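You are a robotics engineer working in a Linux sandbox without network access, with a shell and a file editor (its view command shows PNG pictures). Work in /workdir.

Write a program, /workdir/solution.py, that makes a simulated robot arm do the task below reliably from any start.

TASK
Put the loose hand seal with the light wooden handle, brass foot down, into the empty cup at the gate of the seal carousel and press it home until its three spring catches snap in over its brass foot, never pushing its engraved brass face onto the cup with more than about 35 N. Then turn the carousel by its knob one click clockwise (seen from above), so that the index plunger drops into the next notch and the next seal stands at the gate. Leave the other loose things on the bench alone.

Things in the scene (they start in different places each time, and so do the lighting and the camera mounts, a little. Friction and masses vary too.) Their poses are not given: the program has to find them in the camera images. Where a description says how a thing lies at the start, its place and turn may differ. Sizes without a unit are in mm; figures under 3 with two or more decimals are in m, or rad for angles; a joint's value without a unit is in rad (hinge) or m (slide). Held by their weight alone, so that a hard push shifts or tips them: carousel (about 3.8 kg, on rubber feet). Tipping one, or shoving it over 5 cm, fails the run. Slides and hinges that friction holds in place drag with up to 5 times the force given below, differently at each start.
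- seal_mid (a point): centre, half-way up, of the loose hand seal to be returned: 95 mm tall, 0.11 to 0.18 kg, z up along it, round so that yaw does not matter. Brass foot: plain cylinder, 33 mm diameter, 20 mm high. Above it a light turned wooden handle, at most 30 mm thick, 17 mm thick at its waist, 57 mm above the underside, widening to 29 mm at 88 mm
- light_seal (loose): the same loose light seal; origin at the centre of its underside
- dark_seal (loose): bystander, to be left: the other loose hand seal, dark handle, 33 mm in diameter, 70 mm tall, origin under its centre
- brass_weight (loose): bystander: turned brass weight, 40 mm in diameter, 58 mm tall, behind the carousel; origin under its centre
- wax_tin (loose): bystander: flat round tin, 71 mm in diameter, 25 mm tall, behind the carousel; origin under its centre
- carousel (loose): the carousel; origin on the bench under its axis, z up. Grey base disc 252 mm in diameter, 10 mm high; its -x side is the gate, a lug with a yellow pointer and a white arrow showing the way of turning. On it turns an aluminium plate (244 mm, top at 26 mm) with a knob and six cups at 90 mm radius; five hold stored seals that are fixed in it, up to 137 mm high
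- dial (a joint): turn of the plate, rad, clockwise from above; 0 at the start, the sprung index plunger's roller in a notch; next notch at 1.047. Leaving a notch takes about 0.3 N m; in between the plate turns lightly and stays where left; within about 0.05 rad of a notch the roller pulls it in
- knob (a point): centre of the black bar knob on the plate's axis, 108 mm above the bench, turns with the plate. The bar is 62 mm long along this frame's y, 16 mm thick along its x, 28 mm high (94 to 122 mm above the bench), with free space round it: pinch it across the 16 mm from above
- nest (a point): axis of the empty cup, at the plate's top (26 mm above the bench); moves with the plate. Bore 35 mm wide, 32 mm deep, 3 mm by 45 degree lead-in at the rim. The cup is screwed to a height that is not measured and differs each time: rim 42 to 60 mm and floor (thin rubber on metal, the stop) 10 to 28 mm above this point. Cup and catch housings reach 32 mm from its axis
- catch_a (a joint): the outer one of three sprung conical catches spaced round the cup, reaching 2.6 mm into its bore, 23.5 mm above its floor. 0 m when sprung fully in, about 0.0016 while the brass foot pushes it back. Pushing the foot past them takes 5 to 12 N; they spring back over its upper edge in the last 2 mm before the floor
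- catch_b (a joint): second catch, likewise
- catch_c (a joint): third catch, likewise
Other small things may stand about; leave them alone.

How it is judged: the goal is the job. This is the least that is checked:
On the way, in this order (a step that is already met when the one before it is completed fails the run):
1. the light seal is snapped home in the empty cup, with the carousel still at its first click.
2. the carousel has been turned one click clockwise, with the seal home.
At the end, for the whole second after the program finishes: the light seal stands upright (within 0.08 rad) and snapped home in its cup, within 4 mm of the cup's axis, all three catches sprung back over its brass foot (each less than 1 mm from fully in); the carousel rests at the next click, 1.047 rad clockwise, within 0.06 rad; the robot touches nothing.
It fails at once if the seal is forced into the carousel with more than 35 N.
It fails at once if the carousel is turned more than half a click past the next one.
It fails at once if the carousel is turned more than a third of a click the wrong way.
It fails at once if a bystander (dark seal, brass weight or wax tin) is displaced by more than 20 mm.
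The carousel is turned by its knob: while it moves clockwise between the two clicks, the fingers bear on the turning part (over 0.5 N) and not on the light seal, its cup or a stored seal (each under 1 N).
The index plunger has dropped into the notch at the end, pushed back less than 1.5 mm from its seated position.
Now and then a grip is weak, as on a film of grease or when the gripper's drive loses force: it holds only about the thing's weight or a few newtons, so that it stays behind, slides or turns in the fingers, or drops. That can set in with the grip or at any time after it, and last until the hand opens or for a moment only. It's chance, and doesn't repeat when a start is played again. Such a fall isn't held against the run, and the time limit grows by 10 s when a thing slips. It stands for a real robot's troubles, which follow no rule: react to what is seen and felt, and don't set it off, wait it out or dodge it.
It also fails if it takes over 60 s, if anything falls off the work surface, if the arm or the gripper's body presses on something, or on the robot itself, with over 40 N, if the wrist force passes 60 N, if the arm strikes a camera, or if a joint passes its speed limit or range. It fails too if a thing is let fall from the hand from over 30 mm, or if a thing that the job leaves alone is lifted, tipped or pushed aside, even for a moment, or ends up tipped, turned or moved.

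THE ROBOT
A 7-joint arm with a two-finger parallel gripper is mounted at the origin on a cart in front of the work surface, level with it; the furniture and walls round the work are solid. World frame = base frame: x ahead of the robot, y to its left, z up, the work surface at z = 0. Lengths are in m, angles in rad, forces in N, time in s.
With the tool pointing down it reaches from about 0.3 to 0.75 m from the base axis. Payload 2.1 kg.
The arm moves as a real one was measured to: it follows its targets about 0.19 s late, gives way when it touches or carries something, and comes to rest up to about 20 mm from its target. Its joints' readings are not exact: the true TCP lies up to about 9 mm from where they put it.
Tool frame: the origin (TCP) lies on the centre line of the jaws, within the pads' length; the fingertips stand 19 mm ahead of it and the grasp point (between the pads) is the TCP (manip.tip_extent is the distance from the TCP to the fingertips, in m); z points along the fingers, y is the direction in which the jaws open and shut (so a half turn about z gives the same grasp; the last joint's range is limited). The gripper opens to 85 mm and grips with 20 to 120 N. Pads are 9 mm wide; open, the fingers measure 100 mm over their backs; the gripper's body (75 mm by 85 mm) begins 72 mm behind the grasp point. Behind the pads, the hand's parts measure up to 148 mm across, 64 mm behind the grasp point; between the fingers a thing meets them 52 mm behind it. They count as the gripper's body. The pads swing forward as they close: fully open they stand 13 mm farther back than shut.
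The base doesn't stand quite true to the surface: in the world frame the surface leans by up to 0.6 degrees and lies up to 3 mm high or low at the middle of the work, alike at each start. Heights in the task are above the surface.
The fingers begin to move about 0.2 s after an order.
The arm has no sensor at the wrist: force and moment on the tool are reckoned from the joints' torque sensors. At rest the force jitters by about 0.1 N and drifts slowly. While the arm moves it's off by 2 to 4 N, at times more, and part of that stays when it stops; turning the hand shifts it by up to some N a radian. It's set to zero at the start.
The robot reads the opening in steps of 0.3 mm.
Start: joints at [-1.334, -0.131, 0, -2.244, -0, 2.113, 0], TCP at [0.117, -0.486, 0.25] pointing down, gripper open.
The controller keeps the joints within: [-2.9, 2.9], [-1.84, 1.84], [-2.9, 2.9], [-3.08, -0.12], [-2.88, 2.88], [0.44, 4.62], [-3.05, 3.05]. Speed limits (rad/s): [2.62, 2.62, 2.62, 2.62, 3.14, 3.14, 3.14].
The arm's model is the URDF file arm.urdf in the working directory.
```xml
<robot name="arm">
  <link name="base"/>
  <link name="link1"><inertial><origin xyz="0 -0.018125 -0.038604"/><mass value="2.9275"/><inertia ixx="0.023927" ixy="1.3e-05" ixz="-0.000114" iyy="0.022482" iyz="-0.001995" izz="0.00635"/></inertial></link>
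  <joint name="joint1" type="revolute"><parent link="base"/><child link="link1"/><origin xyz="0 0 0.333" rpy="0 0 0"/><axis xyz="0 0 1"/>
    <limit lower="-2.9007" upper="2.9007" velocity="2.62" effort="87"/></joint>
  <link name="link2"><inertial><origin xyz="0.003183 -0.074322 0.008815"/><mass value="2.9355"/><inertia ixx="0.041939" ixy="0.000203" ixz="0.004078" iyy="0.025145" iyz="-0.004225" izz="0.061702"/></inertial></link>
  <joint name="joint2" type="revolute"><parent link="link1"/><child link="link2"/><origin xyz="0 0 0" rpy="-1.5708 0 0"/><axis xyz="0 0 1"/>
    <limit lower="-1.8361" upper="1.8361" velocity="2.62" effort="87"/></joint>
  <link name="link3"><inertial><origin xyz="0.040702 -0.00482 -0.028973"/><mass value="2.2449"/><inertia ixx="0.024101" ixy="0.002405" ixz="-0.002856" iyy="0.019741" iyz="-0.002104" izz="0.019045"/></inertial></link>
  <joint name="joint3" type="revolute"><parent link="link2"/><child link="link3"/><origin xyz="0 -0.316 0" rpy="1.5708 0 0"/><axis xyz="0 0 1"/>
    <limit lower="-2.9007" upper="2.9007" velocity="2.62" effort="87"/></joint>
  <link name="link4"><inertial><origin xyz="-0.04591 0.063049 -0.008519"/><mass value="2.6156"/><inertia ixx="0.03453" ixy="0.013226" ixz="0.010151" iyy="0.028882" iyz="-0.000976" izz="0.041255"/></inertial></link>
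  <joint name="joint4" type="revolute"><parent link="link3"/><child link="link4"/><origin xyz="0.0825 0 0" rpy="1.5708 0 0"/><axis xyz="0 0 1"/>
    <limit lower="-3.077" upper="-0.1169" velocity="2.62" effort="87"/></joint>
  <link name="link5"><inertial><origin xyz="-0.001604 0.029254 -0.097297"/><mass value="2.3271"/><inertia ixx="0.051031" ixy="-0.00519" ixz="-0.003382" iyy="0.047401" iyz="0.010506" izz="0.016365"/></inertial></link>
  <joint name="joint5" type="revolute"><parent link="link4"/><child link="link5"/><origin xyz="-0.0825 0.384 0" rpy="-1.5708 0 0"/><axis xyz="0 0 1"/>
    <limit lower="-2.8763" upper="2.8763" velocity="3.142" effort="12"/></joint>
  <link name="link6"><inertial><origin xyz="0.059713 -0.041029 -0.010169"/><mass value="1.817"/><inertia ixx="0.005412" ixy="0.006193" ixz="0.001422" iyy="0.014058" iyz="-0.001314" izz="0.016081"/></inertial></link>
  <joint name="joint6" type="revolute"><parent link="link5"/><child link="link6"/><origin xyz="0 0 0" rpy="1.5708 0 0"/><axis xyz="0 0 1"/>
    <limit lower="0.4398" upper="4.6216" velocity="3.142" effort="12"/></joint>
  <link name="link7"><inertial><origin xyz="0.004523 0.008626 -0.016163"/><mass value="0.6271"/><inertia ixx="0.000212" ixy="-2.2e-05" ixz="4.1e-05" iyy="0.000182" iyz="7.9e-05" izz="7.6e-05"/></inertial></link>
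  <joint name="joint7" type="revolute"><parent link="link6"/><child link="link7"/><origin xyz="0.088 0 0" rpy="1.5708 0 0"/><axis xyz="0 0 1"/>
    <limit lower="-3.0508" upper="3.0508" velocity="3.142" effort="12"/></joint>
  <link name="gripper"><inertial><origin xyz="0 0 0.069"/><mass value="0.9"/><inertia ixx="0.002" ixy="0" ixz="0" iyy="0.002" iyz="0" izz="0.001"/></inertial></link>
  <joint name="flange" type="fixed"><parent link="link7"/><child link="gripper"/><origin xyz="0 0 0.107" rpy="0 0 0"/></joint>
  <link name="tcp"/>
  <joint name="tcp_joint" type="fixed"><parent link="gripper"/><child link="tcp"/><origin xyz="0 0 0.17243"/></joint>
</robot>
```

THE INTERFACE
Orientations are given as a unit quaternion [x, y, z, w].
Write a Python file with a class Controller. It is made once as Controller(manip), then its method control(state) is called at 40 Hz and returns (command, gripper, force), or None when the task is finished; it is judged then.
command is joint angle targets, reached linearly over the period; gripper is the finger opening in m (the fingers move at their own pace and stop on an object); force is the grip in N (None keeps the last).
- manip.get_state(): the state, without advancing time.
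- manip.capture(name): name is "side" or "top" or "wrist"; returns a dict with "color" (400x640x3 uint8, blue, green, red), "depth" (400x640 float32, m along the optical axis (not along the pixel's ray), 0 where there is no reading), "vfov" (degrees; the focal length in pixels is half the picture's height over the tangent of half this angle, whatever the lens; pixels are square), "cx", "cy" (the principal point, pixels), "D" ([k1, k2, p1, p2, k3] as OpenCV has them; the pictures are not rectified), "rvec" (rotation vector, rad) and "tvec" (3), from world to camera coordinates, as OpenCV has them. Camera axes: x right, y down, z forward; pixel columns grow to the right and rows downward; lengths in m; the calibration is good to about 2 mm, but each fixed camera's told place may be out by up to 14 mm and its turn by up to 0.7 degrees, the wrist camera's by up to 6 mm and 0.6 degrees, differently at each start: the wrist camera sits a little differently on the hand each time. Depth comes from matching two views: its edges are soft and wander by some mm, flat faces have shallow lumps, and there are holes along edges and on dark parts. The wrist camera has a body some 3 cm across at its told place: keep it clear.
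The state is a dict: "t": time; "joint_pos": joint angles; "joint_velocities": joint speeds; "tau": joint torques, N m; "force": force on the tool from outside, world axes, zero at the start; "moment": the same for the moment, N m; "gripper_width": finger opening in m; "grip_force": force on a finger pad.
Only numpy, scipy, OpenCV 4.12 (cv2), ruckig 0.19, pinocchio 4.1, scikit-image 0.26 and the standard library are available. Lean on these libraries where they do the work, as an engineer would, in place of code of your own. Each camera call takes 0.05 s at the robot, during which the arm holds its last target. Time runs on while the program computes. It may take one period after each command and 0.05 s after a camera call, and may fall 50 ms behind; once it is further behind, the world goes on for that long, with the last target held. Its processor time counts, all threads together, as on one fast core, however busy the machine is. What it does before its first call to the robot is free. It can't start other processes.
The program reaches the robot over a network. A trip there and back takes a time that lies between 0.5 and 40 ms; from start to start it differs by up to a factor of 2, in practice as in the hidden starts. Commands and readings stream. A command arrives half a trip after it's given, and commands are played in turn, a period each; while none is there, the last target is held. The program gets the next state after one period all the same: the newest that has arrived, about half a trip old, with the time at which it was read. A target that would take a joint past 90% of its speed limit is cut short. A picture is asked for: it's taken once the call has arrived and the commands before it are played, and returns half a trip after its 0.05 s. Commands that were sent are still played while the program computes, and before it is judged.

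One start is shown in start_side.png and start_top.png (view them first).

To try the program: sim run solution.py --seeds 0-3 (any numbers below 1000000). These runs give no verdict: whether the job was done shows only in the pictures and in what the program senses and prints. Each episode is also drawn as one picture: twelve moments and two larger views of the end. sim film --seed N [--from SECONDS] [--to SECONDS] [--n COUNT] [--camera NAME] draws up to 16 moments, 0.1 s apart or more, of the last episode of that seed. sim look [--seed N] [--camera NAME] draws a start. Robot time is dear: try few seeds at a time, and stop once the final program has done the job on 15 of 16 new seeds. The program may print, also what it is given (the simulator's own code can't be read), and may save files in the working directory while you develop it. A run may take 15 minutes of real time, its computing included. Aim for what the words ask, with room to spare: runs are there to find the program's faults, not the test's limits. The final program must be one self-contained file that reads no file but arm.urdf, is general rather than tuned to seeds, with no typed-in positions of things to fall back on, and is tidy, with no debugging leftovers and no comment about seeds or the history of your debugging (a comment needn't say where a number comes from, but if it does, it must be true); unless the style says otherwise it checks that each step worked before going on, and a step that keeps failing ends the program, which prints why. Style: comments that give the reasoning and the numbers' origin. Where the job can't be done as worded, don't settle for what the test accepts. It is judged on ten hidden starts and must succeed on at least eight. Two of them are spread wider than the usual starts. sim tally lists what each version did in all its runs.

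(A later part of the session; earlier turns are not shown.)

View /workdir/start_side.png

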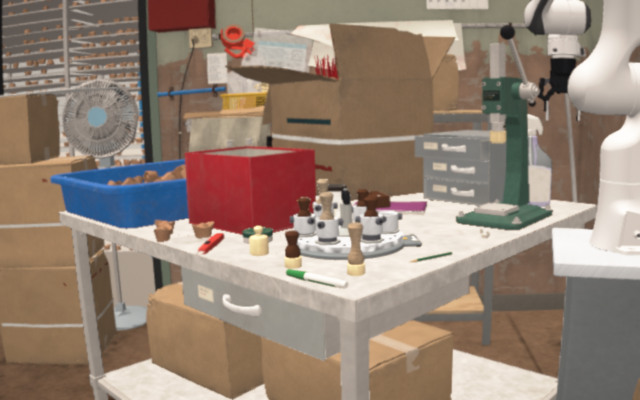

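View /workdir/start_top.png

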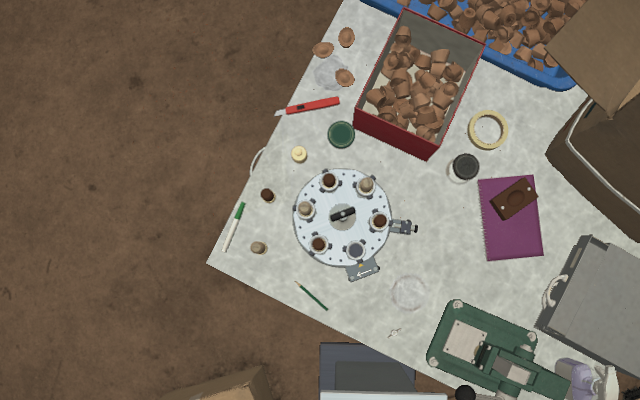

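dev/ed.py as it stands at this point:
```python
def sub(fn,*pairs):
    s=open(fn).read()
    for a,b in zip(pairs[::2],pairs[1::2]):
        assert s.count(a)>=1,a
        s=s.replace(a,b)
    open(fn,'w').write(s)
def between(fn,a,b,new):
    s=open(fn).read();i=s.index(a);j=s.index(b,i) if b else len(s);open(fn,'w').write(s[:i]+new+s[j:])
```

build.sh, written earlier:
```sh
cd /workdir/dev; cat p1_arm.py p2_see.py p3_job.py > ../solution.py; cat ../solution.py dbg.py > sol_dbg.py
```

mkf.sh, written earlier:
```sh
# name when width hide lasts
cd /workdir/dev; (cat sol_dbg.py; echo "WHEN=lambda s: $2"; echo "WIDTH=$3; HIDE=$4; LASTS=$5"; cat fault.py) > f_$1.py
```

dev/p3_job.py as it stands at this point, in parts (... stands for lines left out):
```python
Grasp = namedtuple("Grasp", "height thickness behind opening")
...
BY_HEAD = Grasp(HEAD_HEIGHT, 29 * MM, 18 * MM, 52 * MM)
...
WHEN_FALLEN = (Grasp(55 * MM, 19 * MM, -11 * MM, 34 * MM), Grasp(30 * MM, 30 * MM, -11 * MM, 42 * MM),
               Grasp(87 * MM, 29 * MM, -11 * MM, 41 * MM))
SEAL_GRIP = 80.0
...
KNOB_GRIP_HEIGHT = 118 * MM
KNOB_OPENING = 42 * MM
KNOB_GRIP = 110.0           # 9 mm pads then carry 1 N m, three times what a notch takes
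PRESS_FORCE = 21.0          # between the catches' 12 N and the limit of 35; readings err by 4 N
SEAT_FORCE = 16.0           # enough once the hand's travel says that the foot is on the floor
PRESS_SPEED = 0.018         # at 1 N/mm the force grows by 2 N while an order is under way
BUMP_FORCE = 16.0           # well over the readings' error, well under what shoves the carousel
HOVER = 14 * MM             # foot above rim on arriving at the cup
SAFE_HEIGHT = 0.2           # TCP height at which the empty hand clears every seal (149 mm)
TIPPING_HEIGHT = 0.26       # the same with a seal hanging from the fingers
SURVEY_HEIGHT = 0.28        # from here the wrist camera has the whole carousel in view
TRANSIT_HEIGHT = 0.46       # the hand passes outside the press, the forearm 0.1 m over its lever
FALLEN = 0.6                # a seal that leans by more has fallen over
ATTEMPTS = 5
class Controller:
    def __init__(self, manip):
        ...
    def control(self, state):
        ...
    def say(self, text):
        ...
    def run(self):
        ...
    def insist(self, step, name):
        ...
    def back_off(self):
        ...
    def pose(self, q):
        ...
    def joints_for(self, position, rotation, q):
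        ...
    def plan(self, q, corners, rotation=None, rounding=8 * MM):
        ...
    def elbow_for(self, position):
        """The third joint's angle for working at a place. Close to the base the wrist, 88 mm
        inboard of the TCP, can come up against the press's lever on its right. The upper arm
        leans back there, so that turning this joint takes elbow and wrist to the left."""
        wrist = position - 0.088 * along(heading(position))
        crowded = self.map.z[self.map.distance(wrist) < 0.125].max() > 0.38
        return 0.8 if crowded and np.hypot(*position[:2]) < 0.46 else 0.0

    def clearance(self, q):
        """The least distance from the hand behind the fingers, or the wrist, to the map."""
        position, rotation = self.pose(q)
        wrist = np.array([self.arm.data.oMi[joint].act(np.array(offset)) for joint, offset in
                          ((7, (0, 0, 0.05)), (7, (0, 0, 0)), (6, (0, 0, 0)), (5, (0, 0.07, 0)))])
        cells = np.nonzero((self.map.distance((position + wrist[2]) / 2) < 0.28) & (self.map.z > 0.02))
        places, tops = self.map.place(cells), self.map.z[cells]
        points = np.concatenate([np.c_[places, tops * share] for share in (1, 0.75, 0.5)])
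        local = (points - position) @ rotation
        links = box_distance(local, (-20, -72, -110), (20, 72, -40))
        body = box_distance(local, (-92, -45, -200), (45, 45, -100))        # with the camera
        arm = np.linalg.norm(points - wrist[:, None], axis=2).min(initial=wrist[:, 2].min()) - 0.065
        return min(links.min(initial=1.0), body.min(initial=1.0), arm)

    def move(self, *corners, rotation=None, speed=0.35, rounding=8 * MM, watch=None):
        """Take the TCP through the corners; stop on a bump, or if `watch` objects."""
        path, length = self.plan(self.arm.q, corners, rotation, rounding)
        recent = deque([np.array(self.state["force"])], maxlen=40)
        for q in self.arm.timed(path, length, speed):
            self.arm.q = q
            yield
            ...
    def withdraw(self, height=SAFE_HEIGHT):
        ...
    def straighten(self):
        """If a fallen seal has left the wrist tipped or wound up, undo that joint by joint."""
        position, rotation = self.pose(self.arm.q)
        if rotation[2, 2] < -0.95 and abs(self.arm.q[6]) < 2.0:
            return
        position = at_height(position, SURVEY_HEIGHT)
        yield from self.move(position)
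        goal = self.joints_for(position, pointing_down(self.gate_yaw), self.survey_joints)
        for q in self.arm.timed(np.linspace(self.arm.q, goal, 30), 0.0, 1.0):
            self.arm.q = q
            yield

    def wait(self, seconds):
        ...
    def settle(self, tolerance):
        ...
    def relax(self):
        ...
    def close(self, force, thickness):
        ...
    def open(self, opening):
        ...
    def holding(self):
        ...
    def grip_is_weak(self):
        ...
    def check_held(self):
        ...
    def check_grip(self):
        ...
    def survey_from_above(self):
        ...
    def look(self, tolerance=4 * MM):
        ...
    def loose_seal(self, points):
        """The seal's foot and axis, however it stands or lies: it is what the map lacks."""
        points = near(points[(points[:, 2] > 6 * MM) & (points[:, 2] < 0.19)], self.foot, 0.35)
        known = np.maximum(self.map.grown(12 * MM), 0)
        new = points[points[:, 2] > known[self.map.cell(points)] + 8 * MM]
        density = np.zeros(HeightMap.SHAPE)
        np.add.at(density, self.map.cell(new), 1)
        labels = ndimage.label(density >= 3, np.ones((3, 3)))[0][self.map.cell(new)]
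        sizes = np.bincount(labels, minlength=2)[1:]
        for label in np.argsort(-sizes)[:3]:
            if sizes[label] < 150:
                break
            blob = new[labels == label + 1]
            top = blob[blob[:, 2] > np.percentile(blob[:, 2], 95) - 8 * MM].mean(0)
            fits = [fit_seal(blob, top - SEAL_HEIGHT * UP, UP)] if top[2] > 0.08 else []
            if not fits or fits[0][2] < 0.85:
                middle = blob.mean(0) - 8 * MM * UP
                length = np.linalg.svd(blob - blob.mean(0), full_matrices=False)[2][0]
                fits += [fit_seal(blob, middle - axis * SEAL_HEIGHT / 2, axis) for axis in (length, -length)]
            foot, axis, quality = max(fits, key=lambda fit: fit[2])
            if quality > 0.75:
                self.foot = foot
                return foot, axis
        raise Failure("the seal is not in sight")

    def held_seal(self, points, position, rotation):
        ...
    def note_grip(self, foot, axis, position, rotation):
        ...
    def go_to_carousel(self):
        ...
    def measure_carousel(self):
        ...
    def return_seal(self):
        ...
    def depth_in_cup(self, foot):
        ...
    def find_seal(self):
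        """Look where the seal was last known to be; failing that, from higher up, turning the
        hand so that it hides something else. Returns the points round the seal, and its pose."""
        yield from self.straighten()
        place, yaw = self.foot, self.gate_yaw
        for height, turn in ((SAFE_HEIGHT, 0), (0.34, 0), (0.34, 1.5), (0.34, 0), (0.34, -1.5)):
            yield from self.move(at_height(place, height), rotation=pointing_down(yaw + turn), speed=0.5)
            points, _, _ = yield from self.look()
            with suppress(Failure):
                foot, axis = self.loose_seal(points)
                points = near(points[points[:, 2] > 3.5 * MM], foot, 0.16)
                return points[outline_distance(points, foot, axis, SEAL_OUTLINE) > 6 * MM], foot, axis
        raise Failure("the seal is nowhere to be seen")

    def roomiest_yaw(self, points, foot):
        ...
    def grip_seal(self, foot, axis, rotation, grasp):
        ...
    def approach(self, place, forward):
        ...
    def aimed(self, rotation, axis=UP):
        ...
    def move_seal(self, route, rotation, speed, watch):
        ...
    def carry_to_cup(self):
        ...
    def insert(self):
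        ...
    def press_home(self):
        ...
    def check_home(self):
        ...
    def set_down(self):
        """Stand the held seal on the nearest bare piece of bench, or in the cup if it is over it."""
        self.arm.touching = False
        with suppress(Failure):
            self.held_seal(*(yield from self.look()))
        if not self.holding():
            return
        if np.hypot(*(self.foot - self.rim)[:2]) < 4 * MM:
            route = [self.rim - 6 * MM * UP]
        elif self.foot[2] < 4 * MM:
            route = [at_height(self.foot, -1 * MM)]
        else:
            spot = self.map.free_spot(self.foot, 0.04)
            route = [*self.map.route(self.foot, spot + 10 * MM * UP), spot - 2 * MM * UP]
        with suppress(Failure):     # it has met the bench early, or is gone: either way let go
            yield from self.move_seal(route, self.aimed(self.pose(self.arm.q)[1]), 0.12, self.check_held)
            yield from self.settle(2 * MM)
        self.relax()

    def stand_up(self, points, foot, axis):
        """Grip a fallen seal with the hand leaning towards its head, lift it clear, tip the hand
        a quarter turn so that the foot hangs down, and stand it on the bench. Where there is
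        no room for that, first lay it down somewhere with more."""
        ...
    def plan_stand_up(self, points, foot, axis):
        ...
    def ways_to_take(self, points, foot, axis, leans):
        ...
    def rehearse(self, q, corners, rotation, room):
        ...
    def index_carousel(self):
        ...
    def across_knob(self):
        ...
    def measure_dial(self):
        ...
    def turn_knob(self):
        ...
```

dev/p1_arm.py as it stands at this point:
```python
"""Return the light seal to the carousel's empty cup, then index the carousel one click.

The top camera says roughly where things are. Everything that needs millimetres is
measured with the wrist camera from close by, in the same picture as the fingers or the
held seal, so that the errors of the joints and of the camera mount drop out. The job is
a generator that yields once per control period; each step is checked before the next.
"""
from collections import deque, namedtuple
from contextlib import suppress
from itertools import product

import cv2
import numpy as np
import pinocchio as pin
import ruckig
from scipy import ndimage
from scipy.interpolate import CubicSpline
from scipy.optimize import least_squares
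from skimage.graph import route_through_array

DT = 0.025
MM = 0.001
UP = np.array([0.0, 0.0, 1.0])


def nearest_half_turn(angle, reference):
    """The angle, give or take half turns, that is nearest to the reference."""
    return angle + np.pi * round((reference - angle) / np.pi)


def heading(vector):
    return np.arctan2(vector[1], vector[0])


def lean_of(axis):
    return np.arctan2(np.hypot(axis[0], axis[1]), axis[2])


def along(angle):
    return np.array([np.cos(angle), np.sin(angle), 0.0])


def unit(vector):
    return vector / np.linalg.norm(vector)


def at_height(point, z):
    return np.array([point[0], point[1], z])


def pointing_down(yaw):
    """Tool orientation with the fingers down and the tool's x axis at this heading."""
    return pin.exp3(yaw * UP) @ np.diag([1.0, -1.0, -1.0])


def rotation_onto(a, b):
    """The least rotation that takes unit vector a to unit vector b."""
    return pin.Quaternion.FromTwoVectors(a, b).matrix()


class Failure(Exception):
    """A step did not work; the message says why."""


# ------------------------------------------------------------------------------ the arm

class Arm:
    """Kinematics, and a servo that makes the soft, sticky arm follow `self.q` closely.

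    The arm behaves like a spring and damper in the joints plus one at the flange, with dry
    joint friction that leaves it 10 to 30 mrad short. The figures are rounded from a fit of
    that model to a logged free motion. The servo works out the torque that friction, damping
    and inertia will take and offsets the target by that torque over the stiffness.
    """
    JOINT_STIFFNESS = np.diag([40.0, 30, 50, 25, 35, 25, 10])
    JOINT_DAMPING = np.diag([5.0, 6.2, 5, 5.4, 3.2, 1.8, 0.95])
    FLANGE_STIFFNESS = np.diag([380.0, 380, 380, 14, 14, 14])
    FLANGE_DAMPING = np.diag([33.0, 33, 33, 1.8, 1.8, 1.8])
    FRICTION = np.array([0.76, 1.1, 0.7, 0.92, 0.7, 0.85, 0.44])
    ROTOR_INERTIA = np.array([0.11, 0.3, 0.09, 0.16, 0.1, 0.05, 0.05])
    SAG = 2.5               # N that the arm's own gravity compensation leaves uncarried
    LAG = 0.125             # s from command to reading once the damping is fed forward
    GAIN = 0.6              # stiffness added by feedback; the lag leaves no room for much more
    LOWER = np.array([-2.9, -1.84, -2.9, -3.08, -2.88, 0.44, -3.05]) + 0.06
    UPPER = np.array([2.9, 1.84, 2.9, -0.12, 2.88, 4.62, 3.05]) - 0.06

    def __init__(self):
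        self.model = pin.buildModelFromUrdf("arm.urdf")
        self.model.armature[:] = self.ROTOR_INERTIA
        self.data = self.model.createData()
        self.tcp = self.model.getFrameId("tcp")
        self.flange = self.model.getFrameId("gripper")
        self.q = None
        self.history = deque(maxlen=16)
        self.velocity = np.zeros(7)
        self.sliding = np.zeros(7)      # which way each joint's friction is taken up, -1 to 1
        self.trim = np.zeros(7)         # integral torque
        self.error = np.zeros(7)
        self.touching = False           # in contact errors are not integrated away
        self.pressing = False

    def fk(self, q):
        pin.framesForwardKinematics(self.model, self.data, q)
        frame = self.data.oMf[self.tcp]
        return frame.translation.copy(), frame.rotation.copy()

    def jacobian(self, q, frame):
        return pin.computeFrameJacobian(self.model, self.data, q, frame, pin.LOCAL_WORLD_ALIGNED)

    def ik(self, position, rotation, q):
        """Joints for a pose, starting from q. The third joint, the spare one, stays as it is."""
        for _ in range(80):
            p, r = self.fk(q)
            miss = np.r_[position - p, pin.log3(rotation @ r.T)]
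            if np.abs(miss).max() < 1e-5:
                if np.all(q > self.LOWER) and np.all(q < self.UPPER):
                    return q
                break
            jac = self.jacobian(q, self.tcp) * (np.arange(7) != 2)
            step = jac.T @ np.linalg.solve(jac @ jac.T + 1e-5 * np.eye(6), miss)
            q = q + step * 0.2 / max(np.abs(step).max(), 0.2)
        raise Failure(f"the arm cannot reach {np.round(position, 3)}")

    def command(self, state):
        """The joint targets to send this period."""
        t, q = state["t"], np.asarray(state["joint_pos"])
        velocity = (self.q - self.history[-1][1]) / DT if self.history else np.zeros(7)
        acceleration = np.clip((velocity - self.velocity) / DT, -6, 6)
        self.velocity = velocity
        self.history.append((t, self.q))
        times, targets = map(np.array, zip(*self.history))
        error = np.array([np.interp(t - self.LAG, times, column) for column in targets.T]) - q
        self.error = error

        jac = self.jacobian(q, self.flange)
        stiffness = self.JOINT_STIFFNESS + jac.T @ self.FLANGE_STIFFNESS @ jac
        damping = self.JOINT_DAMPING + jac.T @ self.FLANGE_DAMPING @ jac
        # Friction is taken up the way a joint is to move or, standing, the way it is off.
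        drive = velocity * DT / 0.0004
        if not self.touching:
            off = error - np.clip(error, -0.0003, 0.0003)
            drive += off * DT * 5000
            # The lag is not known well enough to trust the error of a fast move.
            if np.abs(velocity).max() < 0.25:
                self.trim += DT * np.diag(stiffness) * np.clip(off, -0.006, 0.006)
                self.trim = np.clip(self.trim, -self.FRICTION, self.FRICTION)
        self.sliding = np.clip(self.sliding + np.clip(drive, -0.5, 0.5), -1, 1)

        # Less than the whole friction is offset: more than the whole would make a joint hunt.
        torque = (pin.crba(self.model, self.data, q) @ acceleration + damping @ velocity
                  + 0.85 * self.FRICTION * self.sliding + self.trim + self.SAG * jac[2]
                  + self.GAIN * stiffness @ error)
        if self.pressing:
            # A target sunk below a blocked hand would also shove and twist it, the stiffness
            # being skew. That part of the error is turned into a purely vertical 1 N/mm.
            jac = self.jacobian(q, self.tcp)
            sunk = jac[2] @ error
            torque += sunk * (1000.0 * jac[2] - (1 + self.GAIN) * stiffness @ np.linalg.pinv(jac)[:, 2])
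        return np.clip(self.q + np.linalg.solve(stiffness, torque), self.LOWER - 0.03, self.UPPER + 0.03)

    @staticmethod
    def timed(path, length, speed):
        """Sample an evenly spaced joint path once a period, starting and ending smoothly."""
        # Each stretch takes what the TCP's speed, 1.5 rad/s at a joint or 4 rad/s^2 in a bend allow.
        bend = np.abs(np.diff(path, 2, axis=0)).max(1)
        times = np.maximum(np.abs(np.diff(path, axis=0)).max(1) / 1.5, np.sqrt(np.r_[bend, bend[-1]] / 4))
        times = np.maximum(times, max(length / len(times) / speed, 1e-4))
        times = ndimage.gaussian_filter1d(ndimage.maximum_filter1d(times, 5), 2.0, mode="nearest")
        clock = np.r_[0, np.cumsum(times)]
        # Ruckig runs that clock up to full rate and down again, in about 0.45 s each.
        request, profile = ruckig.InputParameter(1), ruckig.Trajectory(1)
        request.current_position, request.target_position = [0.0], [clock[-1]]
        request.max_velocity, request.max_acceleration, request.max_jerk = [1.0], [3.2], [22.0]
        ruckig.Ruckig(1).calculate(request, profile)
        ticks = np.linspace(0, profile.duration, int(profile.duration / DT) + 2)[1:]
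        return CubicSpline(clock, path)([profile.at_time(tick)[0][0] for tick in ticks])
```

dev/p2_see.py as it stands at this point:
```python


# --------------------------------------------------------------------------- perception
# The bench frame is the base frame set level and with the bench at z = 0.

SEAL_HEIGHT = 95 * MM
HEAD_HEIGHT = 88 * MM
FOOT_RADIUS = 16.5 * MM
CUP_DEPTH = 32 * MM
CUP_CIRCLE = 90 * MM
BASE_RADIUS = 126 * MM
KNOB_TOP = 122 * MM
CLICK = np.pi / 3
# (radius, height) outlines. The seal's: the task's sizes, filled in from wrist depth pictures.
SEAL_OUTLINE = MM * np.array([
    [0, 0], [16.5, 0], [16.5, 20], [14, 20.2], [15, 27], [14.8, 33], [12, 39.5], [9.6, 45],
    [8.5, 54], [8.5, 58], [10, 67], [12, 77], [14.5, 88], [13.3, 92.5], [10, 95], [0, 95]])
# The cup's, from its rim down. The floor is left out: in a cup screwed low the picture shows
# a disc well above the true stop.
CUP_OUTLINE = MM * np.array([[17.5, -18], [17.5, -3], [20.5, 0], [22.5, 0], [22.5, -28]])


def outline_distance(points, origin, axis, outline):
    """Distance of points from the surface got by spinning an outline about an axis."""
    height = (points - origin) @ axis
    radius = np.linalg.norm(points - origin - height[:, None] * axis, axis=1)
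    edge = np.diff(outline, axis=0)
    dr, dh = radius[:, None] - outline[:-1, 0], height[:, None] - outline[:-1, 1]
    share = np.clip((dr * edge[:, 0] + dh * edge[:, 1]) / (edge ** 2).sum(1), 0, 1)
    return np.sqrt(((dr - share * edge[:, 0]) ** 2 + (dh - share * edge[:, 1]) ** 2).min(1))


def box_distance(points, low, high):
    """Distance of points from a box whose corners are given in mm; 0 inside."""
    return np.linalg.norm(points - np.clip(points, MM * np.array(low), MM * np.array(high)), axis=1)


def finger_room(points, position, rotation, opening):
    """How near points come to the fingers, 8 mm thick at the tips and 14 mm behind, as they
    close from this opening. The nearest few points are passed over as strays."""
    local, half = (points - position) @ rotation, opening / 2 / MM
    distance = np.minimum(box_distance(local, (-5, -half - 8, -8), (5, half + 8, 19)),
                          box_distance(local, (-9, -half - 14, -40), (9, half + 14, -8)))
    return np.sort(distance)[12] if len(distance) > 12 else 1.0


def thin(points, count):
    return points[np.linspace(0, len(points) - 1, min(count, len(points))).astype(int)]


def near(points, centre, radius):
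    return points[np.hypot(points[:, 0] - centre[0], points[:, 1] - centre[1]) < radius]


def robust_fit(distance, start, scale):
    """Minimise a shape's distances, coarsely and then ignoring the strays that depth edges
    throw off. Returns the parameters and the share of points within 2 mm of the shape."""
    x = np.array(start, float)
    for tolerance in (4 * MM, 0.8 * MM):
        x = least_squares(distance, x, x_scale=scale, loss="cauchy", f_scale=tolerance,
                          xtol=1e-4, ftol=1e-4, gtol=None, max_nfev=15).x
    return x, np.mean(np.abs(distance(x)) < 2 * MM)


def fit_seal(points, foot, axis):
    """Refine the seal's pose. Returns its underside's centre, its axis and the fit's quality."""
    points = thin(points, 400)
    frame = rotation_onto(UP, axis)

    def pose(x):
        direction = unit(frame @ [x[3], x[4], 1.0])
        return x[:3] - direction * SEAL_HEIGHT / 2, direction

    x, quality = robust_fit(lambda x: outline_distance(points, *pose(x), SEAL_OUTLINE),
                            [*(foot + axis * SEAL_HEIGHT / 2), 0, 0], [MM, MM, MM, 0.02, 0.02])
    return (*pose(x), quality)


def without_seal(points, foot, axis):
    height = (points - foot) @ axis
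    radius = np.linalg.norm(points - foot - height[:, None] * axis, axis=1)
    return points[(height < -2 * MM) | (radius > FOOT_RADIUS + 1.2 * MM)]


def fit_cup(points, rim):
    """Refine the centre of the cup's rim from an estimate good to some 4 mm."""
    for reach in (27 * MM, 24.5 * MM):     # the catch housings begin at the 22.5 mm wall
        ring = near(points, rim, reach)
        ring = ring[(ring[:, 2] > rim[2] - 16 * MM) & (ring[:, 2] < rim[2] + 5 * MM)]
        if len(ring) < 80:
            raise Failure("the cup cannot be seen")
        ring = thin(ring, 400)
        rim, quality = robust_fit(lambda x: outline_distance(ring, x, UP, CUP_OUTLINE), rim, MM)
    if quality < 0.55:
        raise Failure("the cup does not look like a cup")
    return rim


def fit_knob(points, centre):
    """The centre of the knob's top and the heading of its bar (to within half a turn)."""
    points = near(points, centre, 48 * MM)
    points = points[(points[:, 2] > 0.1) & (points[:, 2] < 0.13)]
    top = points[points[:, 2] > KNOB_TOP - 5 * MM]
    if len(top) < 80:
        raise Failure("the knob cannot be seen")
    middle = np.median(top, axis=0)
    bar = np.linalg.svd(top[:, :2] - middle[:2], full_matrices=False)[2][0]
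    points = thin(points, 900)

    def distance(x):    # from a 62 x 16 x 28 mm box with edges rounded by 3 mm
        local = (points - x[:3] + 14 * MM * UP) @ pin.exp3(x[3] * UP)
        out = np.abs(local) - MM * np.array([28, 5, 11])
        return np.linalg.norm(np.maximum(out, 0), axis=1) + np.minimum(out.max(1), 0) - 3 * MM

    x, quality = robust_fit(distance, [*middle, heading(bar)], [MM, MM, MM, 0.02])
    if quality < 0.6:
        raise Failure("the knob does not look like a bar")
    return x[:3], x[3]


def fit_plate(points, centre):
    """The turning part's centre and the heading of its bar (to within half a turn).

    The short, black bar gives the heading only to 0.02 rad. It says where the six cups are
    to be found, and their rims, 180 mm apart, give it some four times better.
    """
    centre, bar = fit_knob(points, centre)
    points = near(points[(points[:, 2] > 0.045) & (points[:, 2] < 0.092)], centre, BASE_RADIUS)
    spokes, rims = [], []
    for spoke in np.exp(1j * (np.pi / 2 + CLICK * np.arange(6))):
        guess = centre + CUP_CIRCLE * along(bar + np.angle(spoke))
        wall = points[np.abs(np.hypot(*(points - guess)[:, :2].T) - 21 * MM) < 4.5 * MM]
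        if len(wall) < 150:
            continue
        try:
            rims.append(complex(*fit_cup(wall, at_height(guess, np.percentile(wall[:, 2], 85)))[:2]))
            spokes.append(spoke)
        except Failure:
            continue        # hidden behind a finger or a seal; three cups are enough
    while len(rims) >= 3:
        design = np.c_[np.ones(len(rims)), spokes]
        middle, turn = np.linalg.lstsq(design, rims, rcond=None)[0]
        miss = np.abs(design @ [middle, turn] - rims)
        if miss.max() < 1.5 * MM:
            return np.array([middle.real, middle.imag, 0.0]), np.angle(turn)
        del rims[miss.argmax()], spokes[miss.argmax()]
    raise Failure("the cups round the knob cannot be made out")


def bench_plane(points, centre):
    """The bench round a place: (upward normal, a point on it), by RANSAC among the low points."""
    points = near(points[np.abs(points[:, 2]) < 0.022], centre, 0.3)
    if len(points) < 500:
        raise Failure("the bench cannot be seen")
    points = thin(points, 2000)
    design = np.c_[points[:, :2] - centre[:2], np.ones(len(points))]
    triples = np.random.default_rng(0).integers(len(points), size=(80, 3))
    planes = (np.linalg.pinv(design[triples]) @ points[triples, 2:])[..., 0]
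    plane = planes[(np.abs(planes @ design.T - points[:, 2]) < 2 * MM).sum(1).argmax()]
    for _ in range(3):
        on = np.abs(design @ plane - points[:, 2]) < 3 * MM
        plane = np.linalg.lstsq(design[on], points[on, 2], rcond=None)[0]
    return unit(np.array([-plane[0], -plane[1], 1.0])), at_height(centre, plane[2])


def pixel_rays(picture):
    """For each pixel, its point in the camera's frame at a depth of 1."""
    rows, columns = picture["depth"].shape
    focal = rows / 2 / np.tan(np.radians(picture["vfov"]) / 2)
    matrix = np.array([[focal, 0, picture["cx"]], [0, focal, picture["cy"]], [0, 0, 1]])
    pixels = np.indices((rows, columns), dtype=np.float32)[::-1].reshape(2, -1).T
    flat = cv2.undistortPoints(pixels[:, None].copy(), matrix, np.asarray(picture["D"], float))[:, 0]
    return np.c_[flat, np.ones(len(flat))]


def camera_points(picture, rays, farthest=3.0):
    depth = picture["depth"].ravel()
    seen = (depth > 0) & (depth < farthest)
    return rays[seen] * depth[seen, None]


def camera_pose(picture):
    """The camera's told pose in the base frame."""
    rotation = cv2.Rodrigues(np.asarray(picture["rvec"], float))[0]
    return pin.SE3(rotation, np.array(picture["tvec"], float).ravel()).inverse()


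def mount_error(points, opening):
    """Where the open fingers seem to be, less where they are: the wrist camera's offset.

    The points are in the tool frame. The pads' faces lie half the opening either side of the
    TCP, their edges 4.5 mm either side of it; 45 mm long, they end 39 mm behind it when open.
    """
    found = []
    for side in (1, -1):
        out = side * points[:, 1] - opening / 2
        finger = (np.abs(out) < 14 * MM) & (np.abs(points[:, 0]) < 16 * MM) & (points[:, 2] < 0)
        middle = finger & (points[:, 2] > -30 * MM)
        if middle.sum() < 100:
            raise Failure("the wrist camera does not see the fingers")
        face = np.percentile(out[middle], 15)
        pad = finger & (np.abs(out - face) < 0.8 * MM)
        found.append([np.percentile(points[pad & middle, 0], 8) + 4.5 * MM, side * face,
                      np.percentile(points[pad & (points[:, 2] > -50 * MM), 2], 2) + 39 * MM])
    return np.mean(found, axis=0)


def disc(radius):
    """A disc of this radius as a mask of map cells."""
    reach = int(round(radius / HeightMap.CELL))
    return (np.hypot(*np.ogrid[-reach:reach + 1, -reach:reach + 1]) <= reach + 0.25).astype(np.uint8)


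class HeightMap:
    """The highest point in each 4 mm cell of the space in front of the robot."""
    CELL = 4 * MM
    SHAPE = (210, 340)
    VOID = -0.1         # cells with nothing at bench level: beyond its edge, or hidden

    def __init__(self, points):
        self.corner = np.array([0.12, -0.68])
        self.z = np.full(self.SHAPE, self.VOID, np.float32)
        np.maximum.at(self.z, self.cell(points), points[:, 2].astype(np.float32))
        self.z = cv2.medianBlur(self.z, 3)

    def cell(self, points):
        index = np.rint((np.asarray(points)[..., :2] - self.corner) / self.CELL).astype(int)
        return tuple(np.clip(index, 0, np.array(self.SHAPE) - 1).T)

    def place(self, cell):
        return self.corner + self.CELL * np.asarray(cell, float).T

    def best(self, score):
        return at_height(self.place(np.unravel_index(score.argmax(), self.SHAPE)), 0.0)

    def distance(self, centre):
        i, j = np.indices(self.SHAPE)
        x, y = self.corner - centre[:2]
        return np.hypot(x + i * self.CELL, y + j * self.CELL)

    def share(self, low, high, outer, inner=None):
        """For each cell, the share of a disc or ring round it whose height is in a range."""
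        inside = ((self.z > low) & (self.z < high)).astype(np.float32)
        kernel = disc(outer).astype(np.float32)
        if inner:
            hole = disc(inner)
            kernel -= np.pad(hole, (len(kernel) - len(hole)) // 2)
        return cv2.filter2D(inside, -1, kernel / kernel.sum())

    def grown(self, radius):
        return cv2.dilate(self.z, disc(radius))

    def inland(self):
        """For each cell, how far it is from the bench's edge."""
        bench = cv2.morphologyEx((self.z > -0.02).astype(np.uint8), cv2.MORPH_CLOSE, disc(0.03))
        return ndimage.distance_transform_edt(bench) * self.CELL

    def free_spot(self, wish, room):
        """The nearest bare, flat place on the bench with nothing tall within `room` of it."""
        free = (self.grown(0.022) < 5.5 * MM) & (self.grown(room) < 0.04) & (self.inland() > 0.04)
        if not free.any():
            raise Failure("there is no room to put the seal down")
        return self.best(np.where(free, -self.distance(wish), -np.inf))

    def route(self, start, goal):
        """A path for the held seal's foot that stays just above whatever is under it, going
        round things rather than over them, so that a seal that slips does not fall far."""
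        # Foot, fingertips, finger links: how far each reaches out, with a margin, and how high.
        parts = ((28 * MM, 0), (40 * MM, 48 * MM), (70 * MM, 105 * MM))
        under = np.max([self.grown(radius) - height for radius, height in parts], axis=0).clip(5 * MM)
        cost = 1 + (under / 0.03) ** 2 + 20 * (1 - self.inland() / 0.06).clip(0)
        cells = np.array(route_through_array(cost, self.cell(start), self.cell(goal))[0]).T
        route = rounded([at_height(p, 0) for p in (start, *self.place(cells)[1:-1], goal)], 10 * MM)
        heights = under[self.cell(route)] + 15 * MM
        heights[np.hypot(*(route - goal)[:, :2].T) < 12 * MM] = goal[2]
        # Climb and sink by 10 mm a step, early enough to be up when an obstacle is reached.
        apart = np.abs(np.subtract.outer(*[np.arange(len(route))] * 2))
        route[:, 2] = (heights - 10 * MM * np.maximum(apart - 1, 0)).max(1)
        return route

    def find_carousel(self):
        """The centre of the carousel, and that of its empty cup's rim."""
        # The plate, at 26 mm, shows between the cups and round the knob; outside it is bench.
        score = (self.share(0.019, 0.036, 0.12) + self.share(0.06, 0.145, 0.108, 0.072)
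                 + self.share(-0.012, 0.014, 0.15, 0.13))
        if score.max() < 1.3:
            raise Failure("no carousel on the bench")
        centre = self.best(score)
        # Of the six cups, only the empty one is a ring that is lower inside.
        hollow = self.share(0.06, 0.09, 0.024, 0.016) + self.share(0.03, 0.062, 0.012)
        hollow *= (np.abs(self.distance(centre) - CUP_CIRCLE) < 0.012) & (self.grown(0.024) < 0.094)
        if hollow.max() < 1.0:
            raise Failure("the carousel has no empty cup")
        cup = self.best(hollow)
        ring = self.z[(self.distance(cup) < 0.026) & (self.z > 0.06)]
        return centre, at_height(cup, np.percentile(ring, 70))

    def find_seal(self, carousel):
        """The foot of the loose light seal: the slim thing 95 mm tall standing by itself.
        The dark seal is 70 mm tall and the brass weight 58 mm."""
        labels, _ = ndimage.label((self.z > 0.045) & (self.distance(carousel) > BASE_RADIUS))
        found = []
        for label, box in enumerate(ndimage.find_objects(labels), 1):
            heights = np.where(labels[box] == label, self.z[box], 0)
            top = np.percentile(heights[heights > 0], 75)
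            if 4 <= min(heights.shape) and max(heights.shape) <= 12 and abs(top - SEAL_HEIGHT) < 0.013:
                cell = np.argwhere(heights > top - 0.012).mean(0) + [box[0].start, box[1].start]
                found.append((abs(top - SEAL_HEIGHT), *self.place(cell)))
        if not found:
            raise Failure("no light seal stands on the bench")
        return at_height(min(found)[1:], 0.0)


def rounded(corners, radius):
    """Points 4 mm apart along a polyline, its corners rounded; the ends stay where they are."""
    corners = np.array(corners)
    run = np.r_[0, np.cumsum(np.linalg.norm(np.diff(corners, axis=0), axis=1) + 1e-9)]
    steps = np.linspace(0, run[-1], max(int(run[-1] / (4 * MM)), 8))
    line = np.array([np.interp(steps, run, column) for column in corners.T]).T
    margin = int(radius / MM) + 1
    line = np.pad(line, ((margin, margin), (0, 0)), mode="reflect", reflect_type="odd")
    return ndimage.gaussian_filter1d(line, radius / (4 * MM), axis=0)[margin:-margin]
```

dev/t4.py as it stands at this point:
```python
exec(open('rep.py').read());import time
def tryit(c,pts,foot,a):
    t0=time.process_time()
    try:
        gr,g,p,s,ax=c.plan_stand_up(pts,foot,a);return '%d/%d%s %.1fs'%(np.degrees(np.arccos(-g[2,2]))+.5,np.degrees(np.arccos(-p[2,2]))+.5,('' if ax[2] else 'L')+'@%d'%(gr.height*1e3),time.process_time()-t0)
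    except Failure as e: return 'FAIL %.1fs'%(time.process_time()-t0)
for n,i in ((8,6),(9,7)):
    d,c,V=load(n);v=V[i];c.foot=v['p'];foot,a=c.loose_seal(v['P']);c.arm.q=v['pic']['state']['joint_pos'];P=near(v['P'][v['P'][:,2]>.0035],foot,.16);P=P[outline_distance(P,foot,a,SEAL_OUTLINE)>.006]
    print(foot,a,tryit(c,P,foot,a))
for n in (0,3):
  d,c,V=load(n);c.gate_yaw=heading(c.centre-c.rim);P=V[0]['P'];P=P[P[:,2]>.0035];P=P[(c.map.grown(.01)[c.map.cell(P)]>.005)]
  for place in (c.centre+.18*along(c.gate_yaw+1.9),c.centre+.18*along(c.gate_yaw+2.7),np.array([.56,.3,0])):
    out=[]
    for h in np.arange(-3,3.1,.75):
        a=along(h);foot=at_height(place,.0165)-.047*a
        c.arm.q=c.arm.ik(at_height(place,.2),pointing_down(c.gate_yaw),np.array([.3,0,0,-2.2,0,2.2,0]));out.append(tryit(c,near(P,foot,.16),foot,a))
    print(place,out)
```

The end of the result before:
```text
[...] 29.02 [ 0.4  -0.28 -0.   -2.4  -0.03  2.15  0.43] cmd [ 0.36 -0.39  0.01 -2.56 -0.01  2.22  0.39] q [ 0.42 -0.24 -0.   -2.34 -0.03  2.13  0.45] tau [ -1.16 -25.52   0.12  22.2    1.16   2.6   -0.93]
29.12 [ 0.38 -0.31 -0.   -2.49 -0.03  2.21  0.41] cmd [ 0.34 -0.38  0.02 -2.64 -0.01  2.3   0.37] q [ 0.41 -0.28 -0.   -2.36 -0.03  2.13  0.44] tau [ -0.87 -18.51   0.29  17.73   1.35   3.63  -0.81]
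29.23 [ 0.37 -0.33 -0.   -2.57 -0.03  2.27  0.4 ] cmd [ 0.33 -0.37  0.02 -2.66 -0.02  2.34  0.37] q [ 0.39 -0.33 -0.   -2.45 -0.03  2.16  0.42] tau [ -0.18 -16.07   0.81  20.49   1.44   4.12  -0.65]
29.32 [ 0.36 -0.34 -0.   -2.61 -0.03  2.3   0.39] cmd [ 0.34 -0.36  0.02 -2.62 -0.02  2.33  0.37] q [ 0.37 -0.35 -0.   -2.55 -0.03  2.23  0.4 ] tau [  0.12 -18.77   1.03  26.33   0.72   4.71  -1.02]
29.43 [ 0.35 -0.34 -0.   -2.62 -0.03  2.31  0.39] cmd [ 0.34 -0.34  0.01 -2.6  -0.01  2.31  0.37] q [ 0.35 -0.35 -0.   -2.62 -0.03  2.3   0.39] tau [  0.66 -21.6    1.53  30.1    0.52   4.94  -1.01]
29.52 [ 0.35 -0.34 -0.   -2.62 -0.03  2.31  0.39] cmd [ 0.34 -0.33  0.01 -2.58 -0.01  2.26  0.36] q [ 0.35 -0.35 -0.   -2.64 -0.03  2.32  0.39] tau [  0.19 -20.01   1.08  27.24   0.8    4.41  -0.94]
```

```bash
cd /workdir/dev; python - <<'E'
from ed import *
f='p3_job.py'
between(f,"    def clearance(","    def move(",'''    def clearance(self, q):
        """The least distance from the arm, or the hand behind the fingers, to the map."""
        position, rotation = self.pose(q)
        balls = np.array([self.arm.data.oMi[joint].act(MM * np.array(offset)) for joint, offset in Arm.BALLS])
        cells = np.nonzero(self.map.z > 0.02)
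        tops = np.c_[self.map.place(cells), self.map.z[cells]]
        apart = balls[:, None] - near(tops, balls.mean(0), 0.4)
        apart[..., 2] = apart[..., 2].clip(0)       # things count as solid down to the bench
        arm = np.linalg.norm(apart, axis=2).min(initial=balls[:, 2].min()) - Arm.BALL_RADIUS
        tops = near(tops, position, 0.22)
        local = (np.concatenate([tops * [1, 1, share] for share in (1, 0.75, 0.5)]) - position) @ rotation
        links = box_distance(local, (-20, -72, -110), (20, 72, -40))
        body = box_distance(local, (-92, -45, -200), (45, 45, -100))        # with the camera
        return min(arm, links.min(initial=1.0), body.min(initial=1.0))

''')
sub('p1_arm.py',"\n    def __init__(self):",'''    # Balls that cover wrist, forearm and elbow: the joint each moves with, and its centre in mm.
    BALLS = ((7, (0, 0, 50)), (7, (0, 0, 0)), (6, (0, 0, 0)), (5, (0, 70, 0)), (5, (0, 60, -70)),
             (5, (0, 35, -140)), (5, (0, 10, -200)), (5, (0, 0, -260)), (5, (0, 0, -320)), (4, (0, 0, 0)))
    BALL_RADIUS = 70 * MM

    def __init__(self):''')
sub(f,"self.arm.timed(np.linspace(self.arm.q, goal, 30), 0.0, 1.0):","self.arm.timed(np.linspace(self.arm.q, goal, 30), np.abs(goal - self.arm.q).max(), 0.9):",
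'''                points = near(points[points[:, 2] > 3.5 * MM], foot, 0.16)
''','''                points = near(points[points[:, 2] > 3.5 * MM], foot, 0.16)
                points = points[~self.map.lacks(points)]
''','''        known = np.maximum(self.map.grown(12 * MM), 0)
        new = points[points[:, 2] > known[self.map.cell(points)] + 8 * MM]
''','''        new = points[self.map.lacks(points)]
''',"Returns the points round the seal, and its pose.","Returns the points of what is round the seal, and its pose.")
sub('p2_see.py',"    def inland(self):",'''    def lacks(self, points):
        """Which points stand higher than the map, allowing for its error, accounts for."""
        return points[:, 2] > np.maximum(self.grown(12 * MM), 0)[self.cell(points)] + 8 * MM

    def inland(self):''')
sub('t4.py',"np.arccos(-g[2,2])","lean_of(-g[:,2])","np.arccos(-p[2,2])","lean_of(-p[:,2])","for n in (0,3):","for n in (8,3):","np.array([.56,.3,0])","np.array([.42,.08,0]),np.array([.56,.27,0])")
E
sh build.sh; OMP_NUM_THREADS=1 python t4.py
cat > t5.py <<'E'
exec(open('rep.py').read())
for n in range(16):
    d,c,V=load(n);c.bench_z=0
    r=[(c.clearance(l[1]),l[0]['t']) for l in d['log'][40::8]];print(n,'min clearance %.3f at %.1f'%min(r),'q3 %.1f'%max(l[1][2] for l in d['log']), end=' ')
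    try: print(fit_plate(V[0]['P'],c.centre)[0][:2]*1e3-c.centre[:2]*1e3)
    except Failure: print()
E
python t5.py
```

```text
[0.4748 0.13   0.0163] [-0.1406 -0.987   0.0773] 0/0L@30 0.5s
[0.4327 0.123  0.0172] [-0.9869  0.1549 -0.0443] 0/0L@55 2.1s
[0.5705 0.2072 0.    ] ['32/58@87 0.6s', '20/70@30 0.5s', '20/70@30 0.4s', '20/70@30 0.3s', '32/58@55 0.3s', '32/58@55 0.5s', '32/58@55 0.7s', '45/45@55 0.3s', '45/45@55 0.2s']
[0.4578 0.1239 0.    ] ['0/0L@55 1.0s', '45/45@30 0.3s', '32/58@30 0.2s', '32/58@30 0.2s', '32/58@30 0.3s', '32/58@30 0.5s', '45/45@55 1.2s', '45/45@55 0.5s', '45/45@55 0.5s']
[0.42 0.08 0.  ] ['0/0L@55 0.8s', '32/58@30 0.5s', '32/58@30 0.3s', '32/58@55 0.2s', '32/58@55 0.3s', '45/45@30 0.4s', '0/0L@55 2.6s', '45/45@55 1.3s', '0/0L@55 0.8s']
[0.56 0.27 0.  ] ['45/45@55 0.4s', '45/45@55 0.3s', '32/58@55 0.3s', '32/58@55 0.3s', '20/70@30 0.5s', '32/58@30 0.5s', '20/70@30 1.2s', '45/45@55 0.3s', '45/45@55 0.3s']
[0.4763 0.1444 0.    ] ['0/0L@87 1.0s', '0/0L@55 1.5s', '20/70@30 0.5s', '0/0L@55 0.5s', '20/70@87 0.4s', '45/45@55 0.2s', '45/45@30 0.6s', '45/45@55 0.4s', '45/45@55 0.4s']
[0.3714 0.0514 0.    ] ['0/0L@55 0.6s', '20/70@30 0.5s', '20/70@55 0.3s', '32/58@30 0.3s', '0/0L@55 0.7s', '0/0L@55 1.5s', '0/0L@55 2.6s', '0/0L@55 1.9s', '0/0L@87 0.7s']
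[0.42 0.08 0.  ] ['0/0L@55 0.6s', 'FAIL 1.0s', '20/20L@30 0.6s', '0/0L@55 0.5s', '0/0L@55 0.4s', '45/45@87 0.4s', '0/0L@87 2.7s', '45/45@55 1.7s', '20/70@30 1.8s']
[0.56 0.27 0.  ] ['32/58@30 0.5s', '20/70@30 0.5s', '45/45@30 0.2s', '45/45@55 0.2s', '32/58@30 0.9s', '0/0L@55 2.4s', '45/45@55 0.4s', '45/45@87 0.3s', '0/0L@55 2.3s']
0 min clearance 0.021 at 8.5 q3 0.0 [-1.6872 -0.8795]
1 min clearance 0.035 at 6.1 q3 0.0 [0. 0.]
2 min clearance 0.017 at 1.2 q3 0.0 [-1.1887  0.1951]
3 min clearance 0.018 at 8.8 q3 0.8 [-0.8122 -0.3605]
4 min clearance 0.017 at 16.2 q3 0.8 [-0.7895 -0.1308]
5 min clearance 0.013 at 15.1 q3 0.0 [-0.9097 -0.2386]
6 min clearance 0.019 at 8.9 q3 0.0 [-0.8528  0.4328]
7 min clearance 0.016 at 10.2 q3 0.0 [-0.4926  0.0032]
8 min clearance 0.040 at 1.1 q3 0.0 [ 0.0076 -0.0032]
9 min clearance 0.000 at 20.9 q3 0.0 [-1.0191 -0.3911]
10 min clearance 0.022 at 8.8 q3 0.0 [-0.6453 -0.049 ]
11 min clearance 0.007 at 1.2 q3 0.0 [-0.637  -0.1697]
12 min clearance 0.019 at 35.0 q3 0.0 [-0.2838 -0.31  ]
13 min clearance 0.016 at 8.2 q3 0.0 [-0.6264 -0.3546]
14 min clearance 0.001 at 22.9 q3 0.0 [-0.7788 -0.0436]
15 min clearance 0.016 at 25.8 q3 0.0 [-0.3495 -0.1967]
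```

```bash
cd /workdir/dev; python - <<'E'
from ed import *
sub('p3_job.py','''        with suppress(Failure):     # it has met the bench early, or is gone: either way let go
            yield from self.move_seal(route, self.aimed(self.pose(self.arm.q)[1]), 0.12, self.check_held)
            yield from self.settle(2 * MM)
''','''        try:
            yield from self.move_seal(route, self.aimed(self.pose(self.arm.q)[1]), 0.12, self.check_held)
            yield from self.settle(2 * MM)
        except Failure as failure:
            # If it has met the bench early, or is gone, the hand may open; from higher up it may not.
            if self.holding() and self.foot[2] > route[-1][2] + 22 * MM:
                raise Failure(f"the seal cannot be put down: {failure}") from failure
''')
E
sh build.sh
cat > t5.py <<'E'
exec(open('rep.py').read())
for n in (2,11,5):
    d,c,V=load(n);c.map.z[c.map.distance(np.array([.117,-.486]))<.17]=0;c.map.z[c.map.distance(np.array([.14,-.36]))<.09]=0
    print(n,['%.3f'%c.clearance(l[1]) for l in d['log'][0:100:8]])
E
python t5.py
D='np.hypot(*(s.pose(s.arm.q)[0]-s.rim)[:2])'; Z='s.pose(s.arm.q)[0][2]'
sh mkf.sh grease "$D<0.17" 0.0292 True 1.5
sh mkf.sh climb "$Z>0.15" 0.031 False 0.5
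cd ..; sim run dev/f_grease.py --seeds 5,14 2>&1;  sim run dev/f_climb.py --seeds 17,15 2>&1
```

```text
2 ['0.113', '0.120', '0.148', '0.173', '0.159', '0.139', '0.119', '0.110', '0.140', '0.198', '0.162', '0.142', '0.137']
11 ['0.116', '0.118', '0.145', '0.172', '0.162', '0.147', '0.122', '0.120', '0.141', '0.183', '0.166', '0.146', '0.128']
5 ['0.112', '0.121', '0.146', '0.173', '0.158', '0.135', '0.124', '0.126', '0.187', '0.169', '0.139', '0.117', '0.116']
seed 5: ran (46.17 s, 0.33 s of it while the program computed)
  peaks (forces smoothed over 0.04 s; joint_speed as a share of its limit): {'wrist_N': 16.59, 'joint_speed': 0.53}
  printed:
    [  2.9 s] carousel at [0.613 0.032], rim 69 mm high, seal at [0.47  0.326]
    FAULT at 8.6333
    [  9.6 s] returning the seal: the seal is sliding down in the fingers
    [ 12.6 s] the seal has fallen over; standing it up
    [ 31.6 s] the foot is 0.7 mm off the cup's axis and leans by 0.003 rad
    [ 36.2 s] pressed with 16 N, 33.6 mm deep by the hand's travel
    [ 37.5 s] the seal is home: 32.9 mm deep, leaning by 0.017 rad
    [ 39.3 s] the plate is turned by -0.023 rad
    [ 44.6 s] the plate is turned by 1.040 rad
    [ 44.6 s] done: the seal is home and the carousel stands at the next click
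    mount [-0.00458618 -0.00022127  0.00246759] level [ 0.01235135  0.02382568 -0.00012877]
    log 17
seed 14: ran (33.39 s, 0.16 s of it while the program computed)
  peaks (forces smoothed over 0.04 s; joint_speed as a share of its limit): {'wrist_N': 16.47, 'joint_speed': 0.54}
  printed:
    [  2.9 s] carousel at [0.613 0.002], rim 80 mm high, seal at [0.526 0.222]
    FAULT at 8.65
    [  9.5 s] returning the seal: the seal cannot be made out in the fingers
    [ 18.7 s] the foot is 2.0 mm off the cup's axis and leans by 0.004 rad
    [ 23.3 s] pressed with 16 N, 33.1 mm deep by the hand's travel
    [ 24.7 s] the seal is home: 32.7 mm deep, leaning by 0.011 rad
    [ 26.4 s] the plate is turned by -0.036 rad
    [ 31.9 s] the plate is turned by 1.054 rad
    [ 31.9 s] done: the seal is home and the carousel stands at the next click
    mount [ 2.44442448e-03 -7.72916377e-05 -6.13140441e-04] level [ 1.84754766e-02  2.54473031e-02 -5.37215212e-05]
    log 16
seed 5 drawn, picture: /workdir/pics/film_22_5.png
seed 14 drawn, picture: /workdir/pics/film_22_14.png
2 run
seed 17: ran (27.66 s, 0.23 s of it while the program computed)
  peaks (forces smoothed over 0.04 s; joint_speed as a share of its limit): {'wrist_N': 15.97, 'joint_speed': 0.59}
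  printed:
    [  3.0 s] carousel at [ 0.533 -0.026], rim 72 mm high, seal at [0.599 0.154]
    FAULT at 10.8333
    [ 12.1 s] the foot is 6.3 mm off the cup's axis and leans by 0.078 rad
    [ 13.6 s] the foot is 1.4 mm off the cup's axis and leans by 0.013 rad
    [ 17.7 s] pressed with 16 N, 33.2 mm deep by the hand's travel
    [ 19.1 s] the seal is home: 32.8 mm deep, leaning by 0.013 rad
    [ 20.7 s] the plate is turned by -0.002 rad
    [ 26.1 s] the plate is turned by 1.047 rad
    [ 26.1 s] done: the seal is home and the carousel stands at the next click
    mount [-0.00378845  0.00232914 -0.00432318] level [ 1.01911466e-02  2.03152168e-02 -2.69975565e-05]
    log 18
seed 15: ran (27.47 s, 0.12 s of it while the program computed)
  peaks (forces smoothed over 0.04 s; joint_speed as a share of its limit): {'wrist_N': 16.89, 'joint_speed': 0.53}
  printed:
    [  2.6 s] carousel at [0.544 0.015], rim 79 mm high, seal at [0.556 0.292]
    FAULT at 9.6917
    [ 11.0 s] the foot is 32.0 mm off the cup's axis and leans by 0.396 rad
    [ 12.7 s] the foot is 3.3 mm off the cup's axis and leans by 0.023 rad
    [ 13.3 s] the foot is 0.6 mm off the cup's axis and leans by 0.004 rad
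    [ 17.2 s] pressed with 16 N, 33.8 mm deep by the hand's travel
    [ 18.5 s] the seal is home: 32.9 mm deep, leaning by 0.009 rad
    [ 20.7 s] the plate is turned by -0.002 rad
    [ 26.0 s] the plate is turned by 1.040 rad
    [ 26.0 s] done: the seal is home and the carousel stands at the next click
    mount [-0.00122927  0.00659118 -0.00401311] level [ 0.01470964  0.03285335 -0.00014746]
    log 19
seed 15 drawn, picture: /workdir/pics/film_24_15.png
seed 17 drawn, picture: /workdir/pics/film_24_17.png
2 run
```

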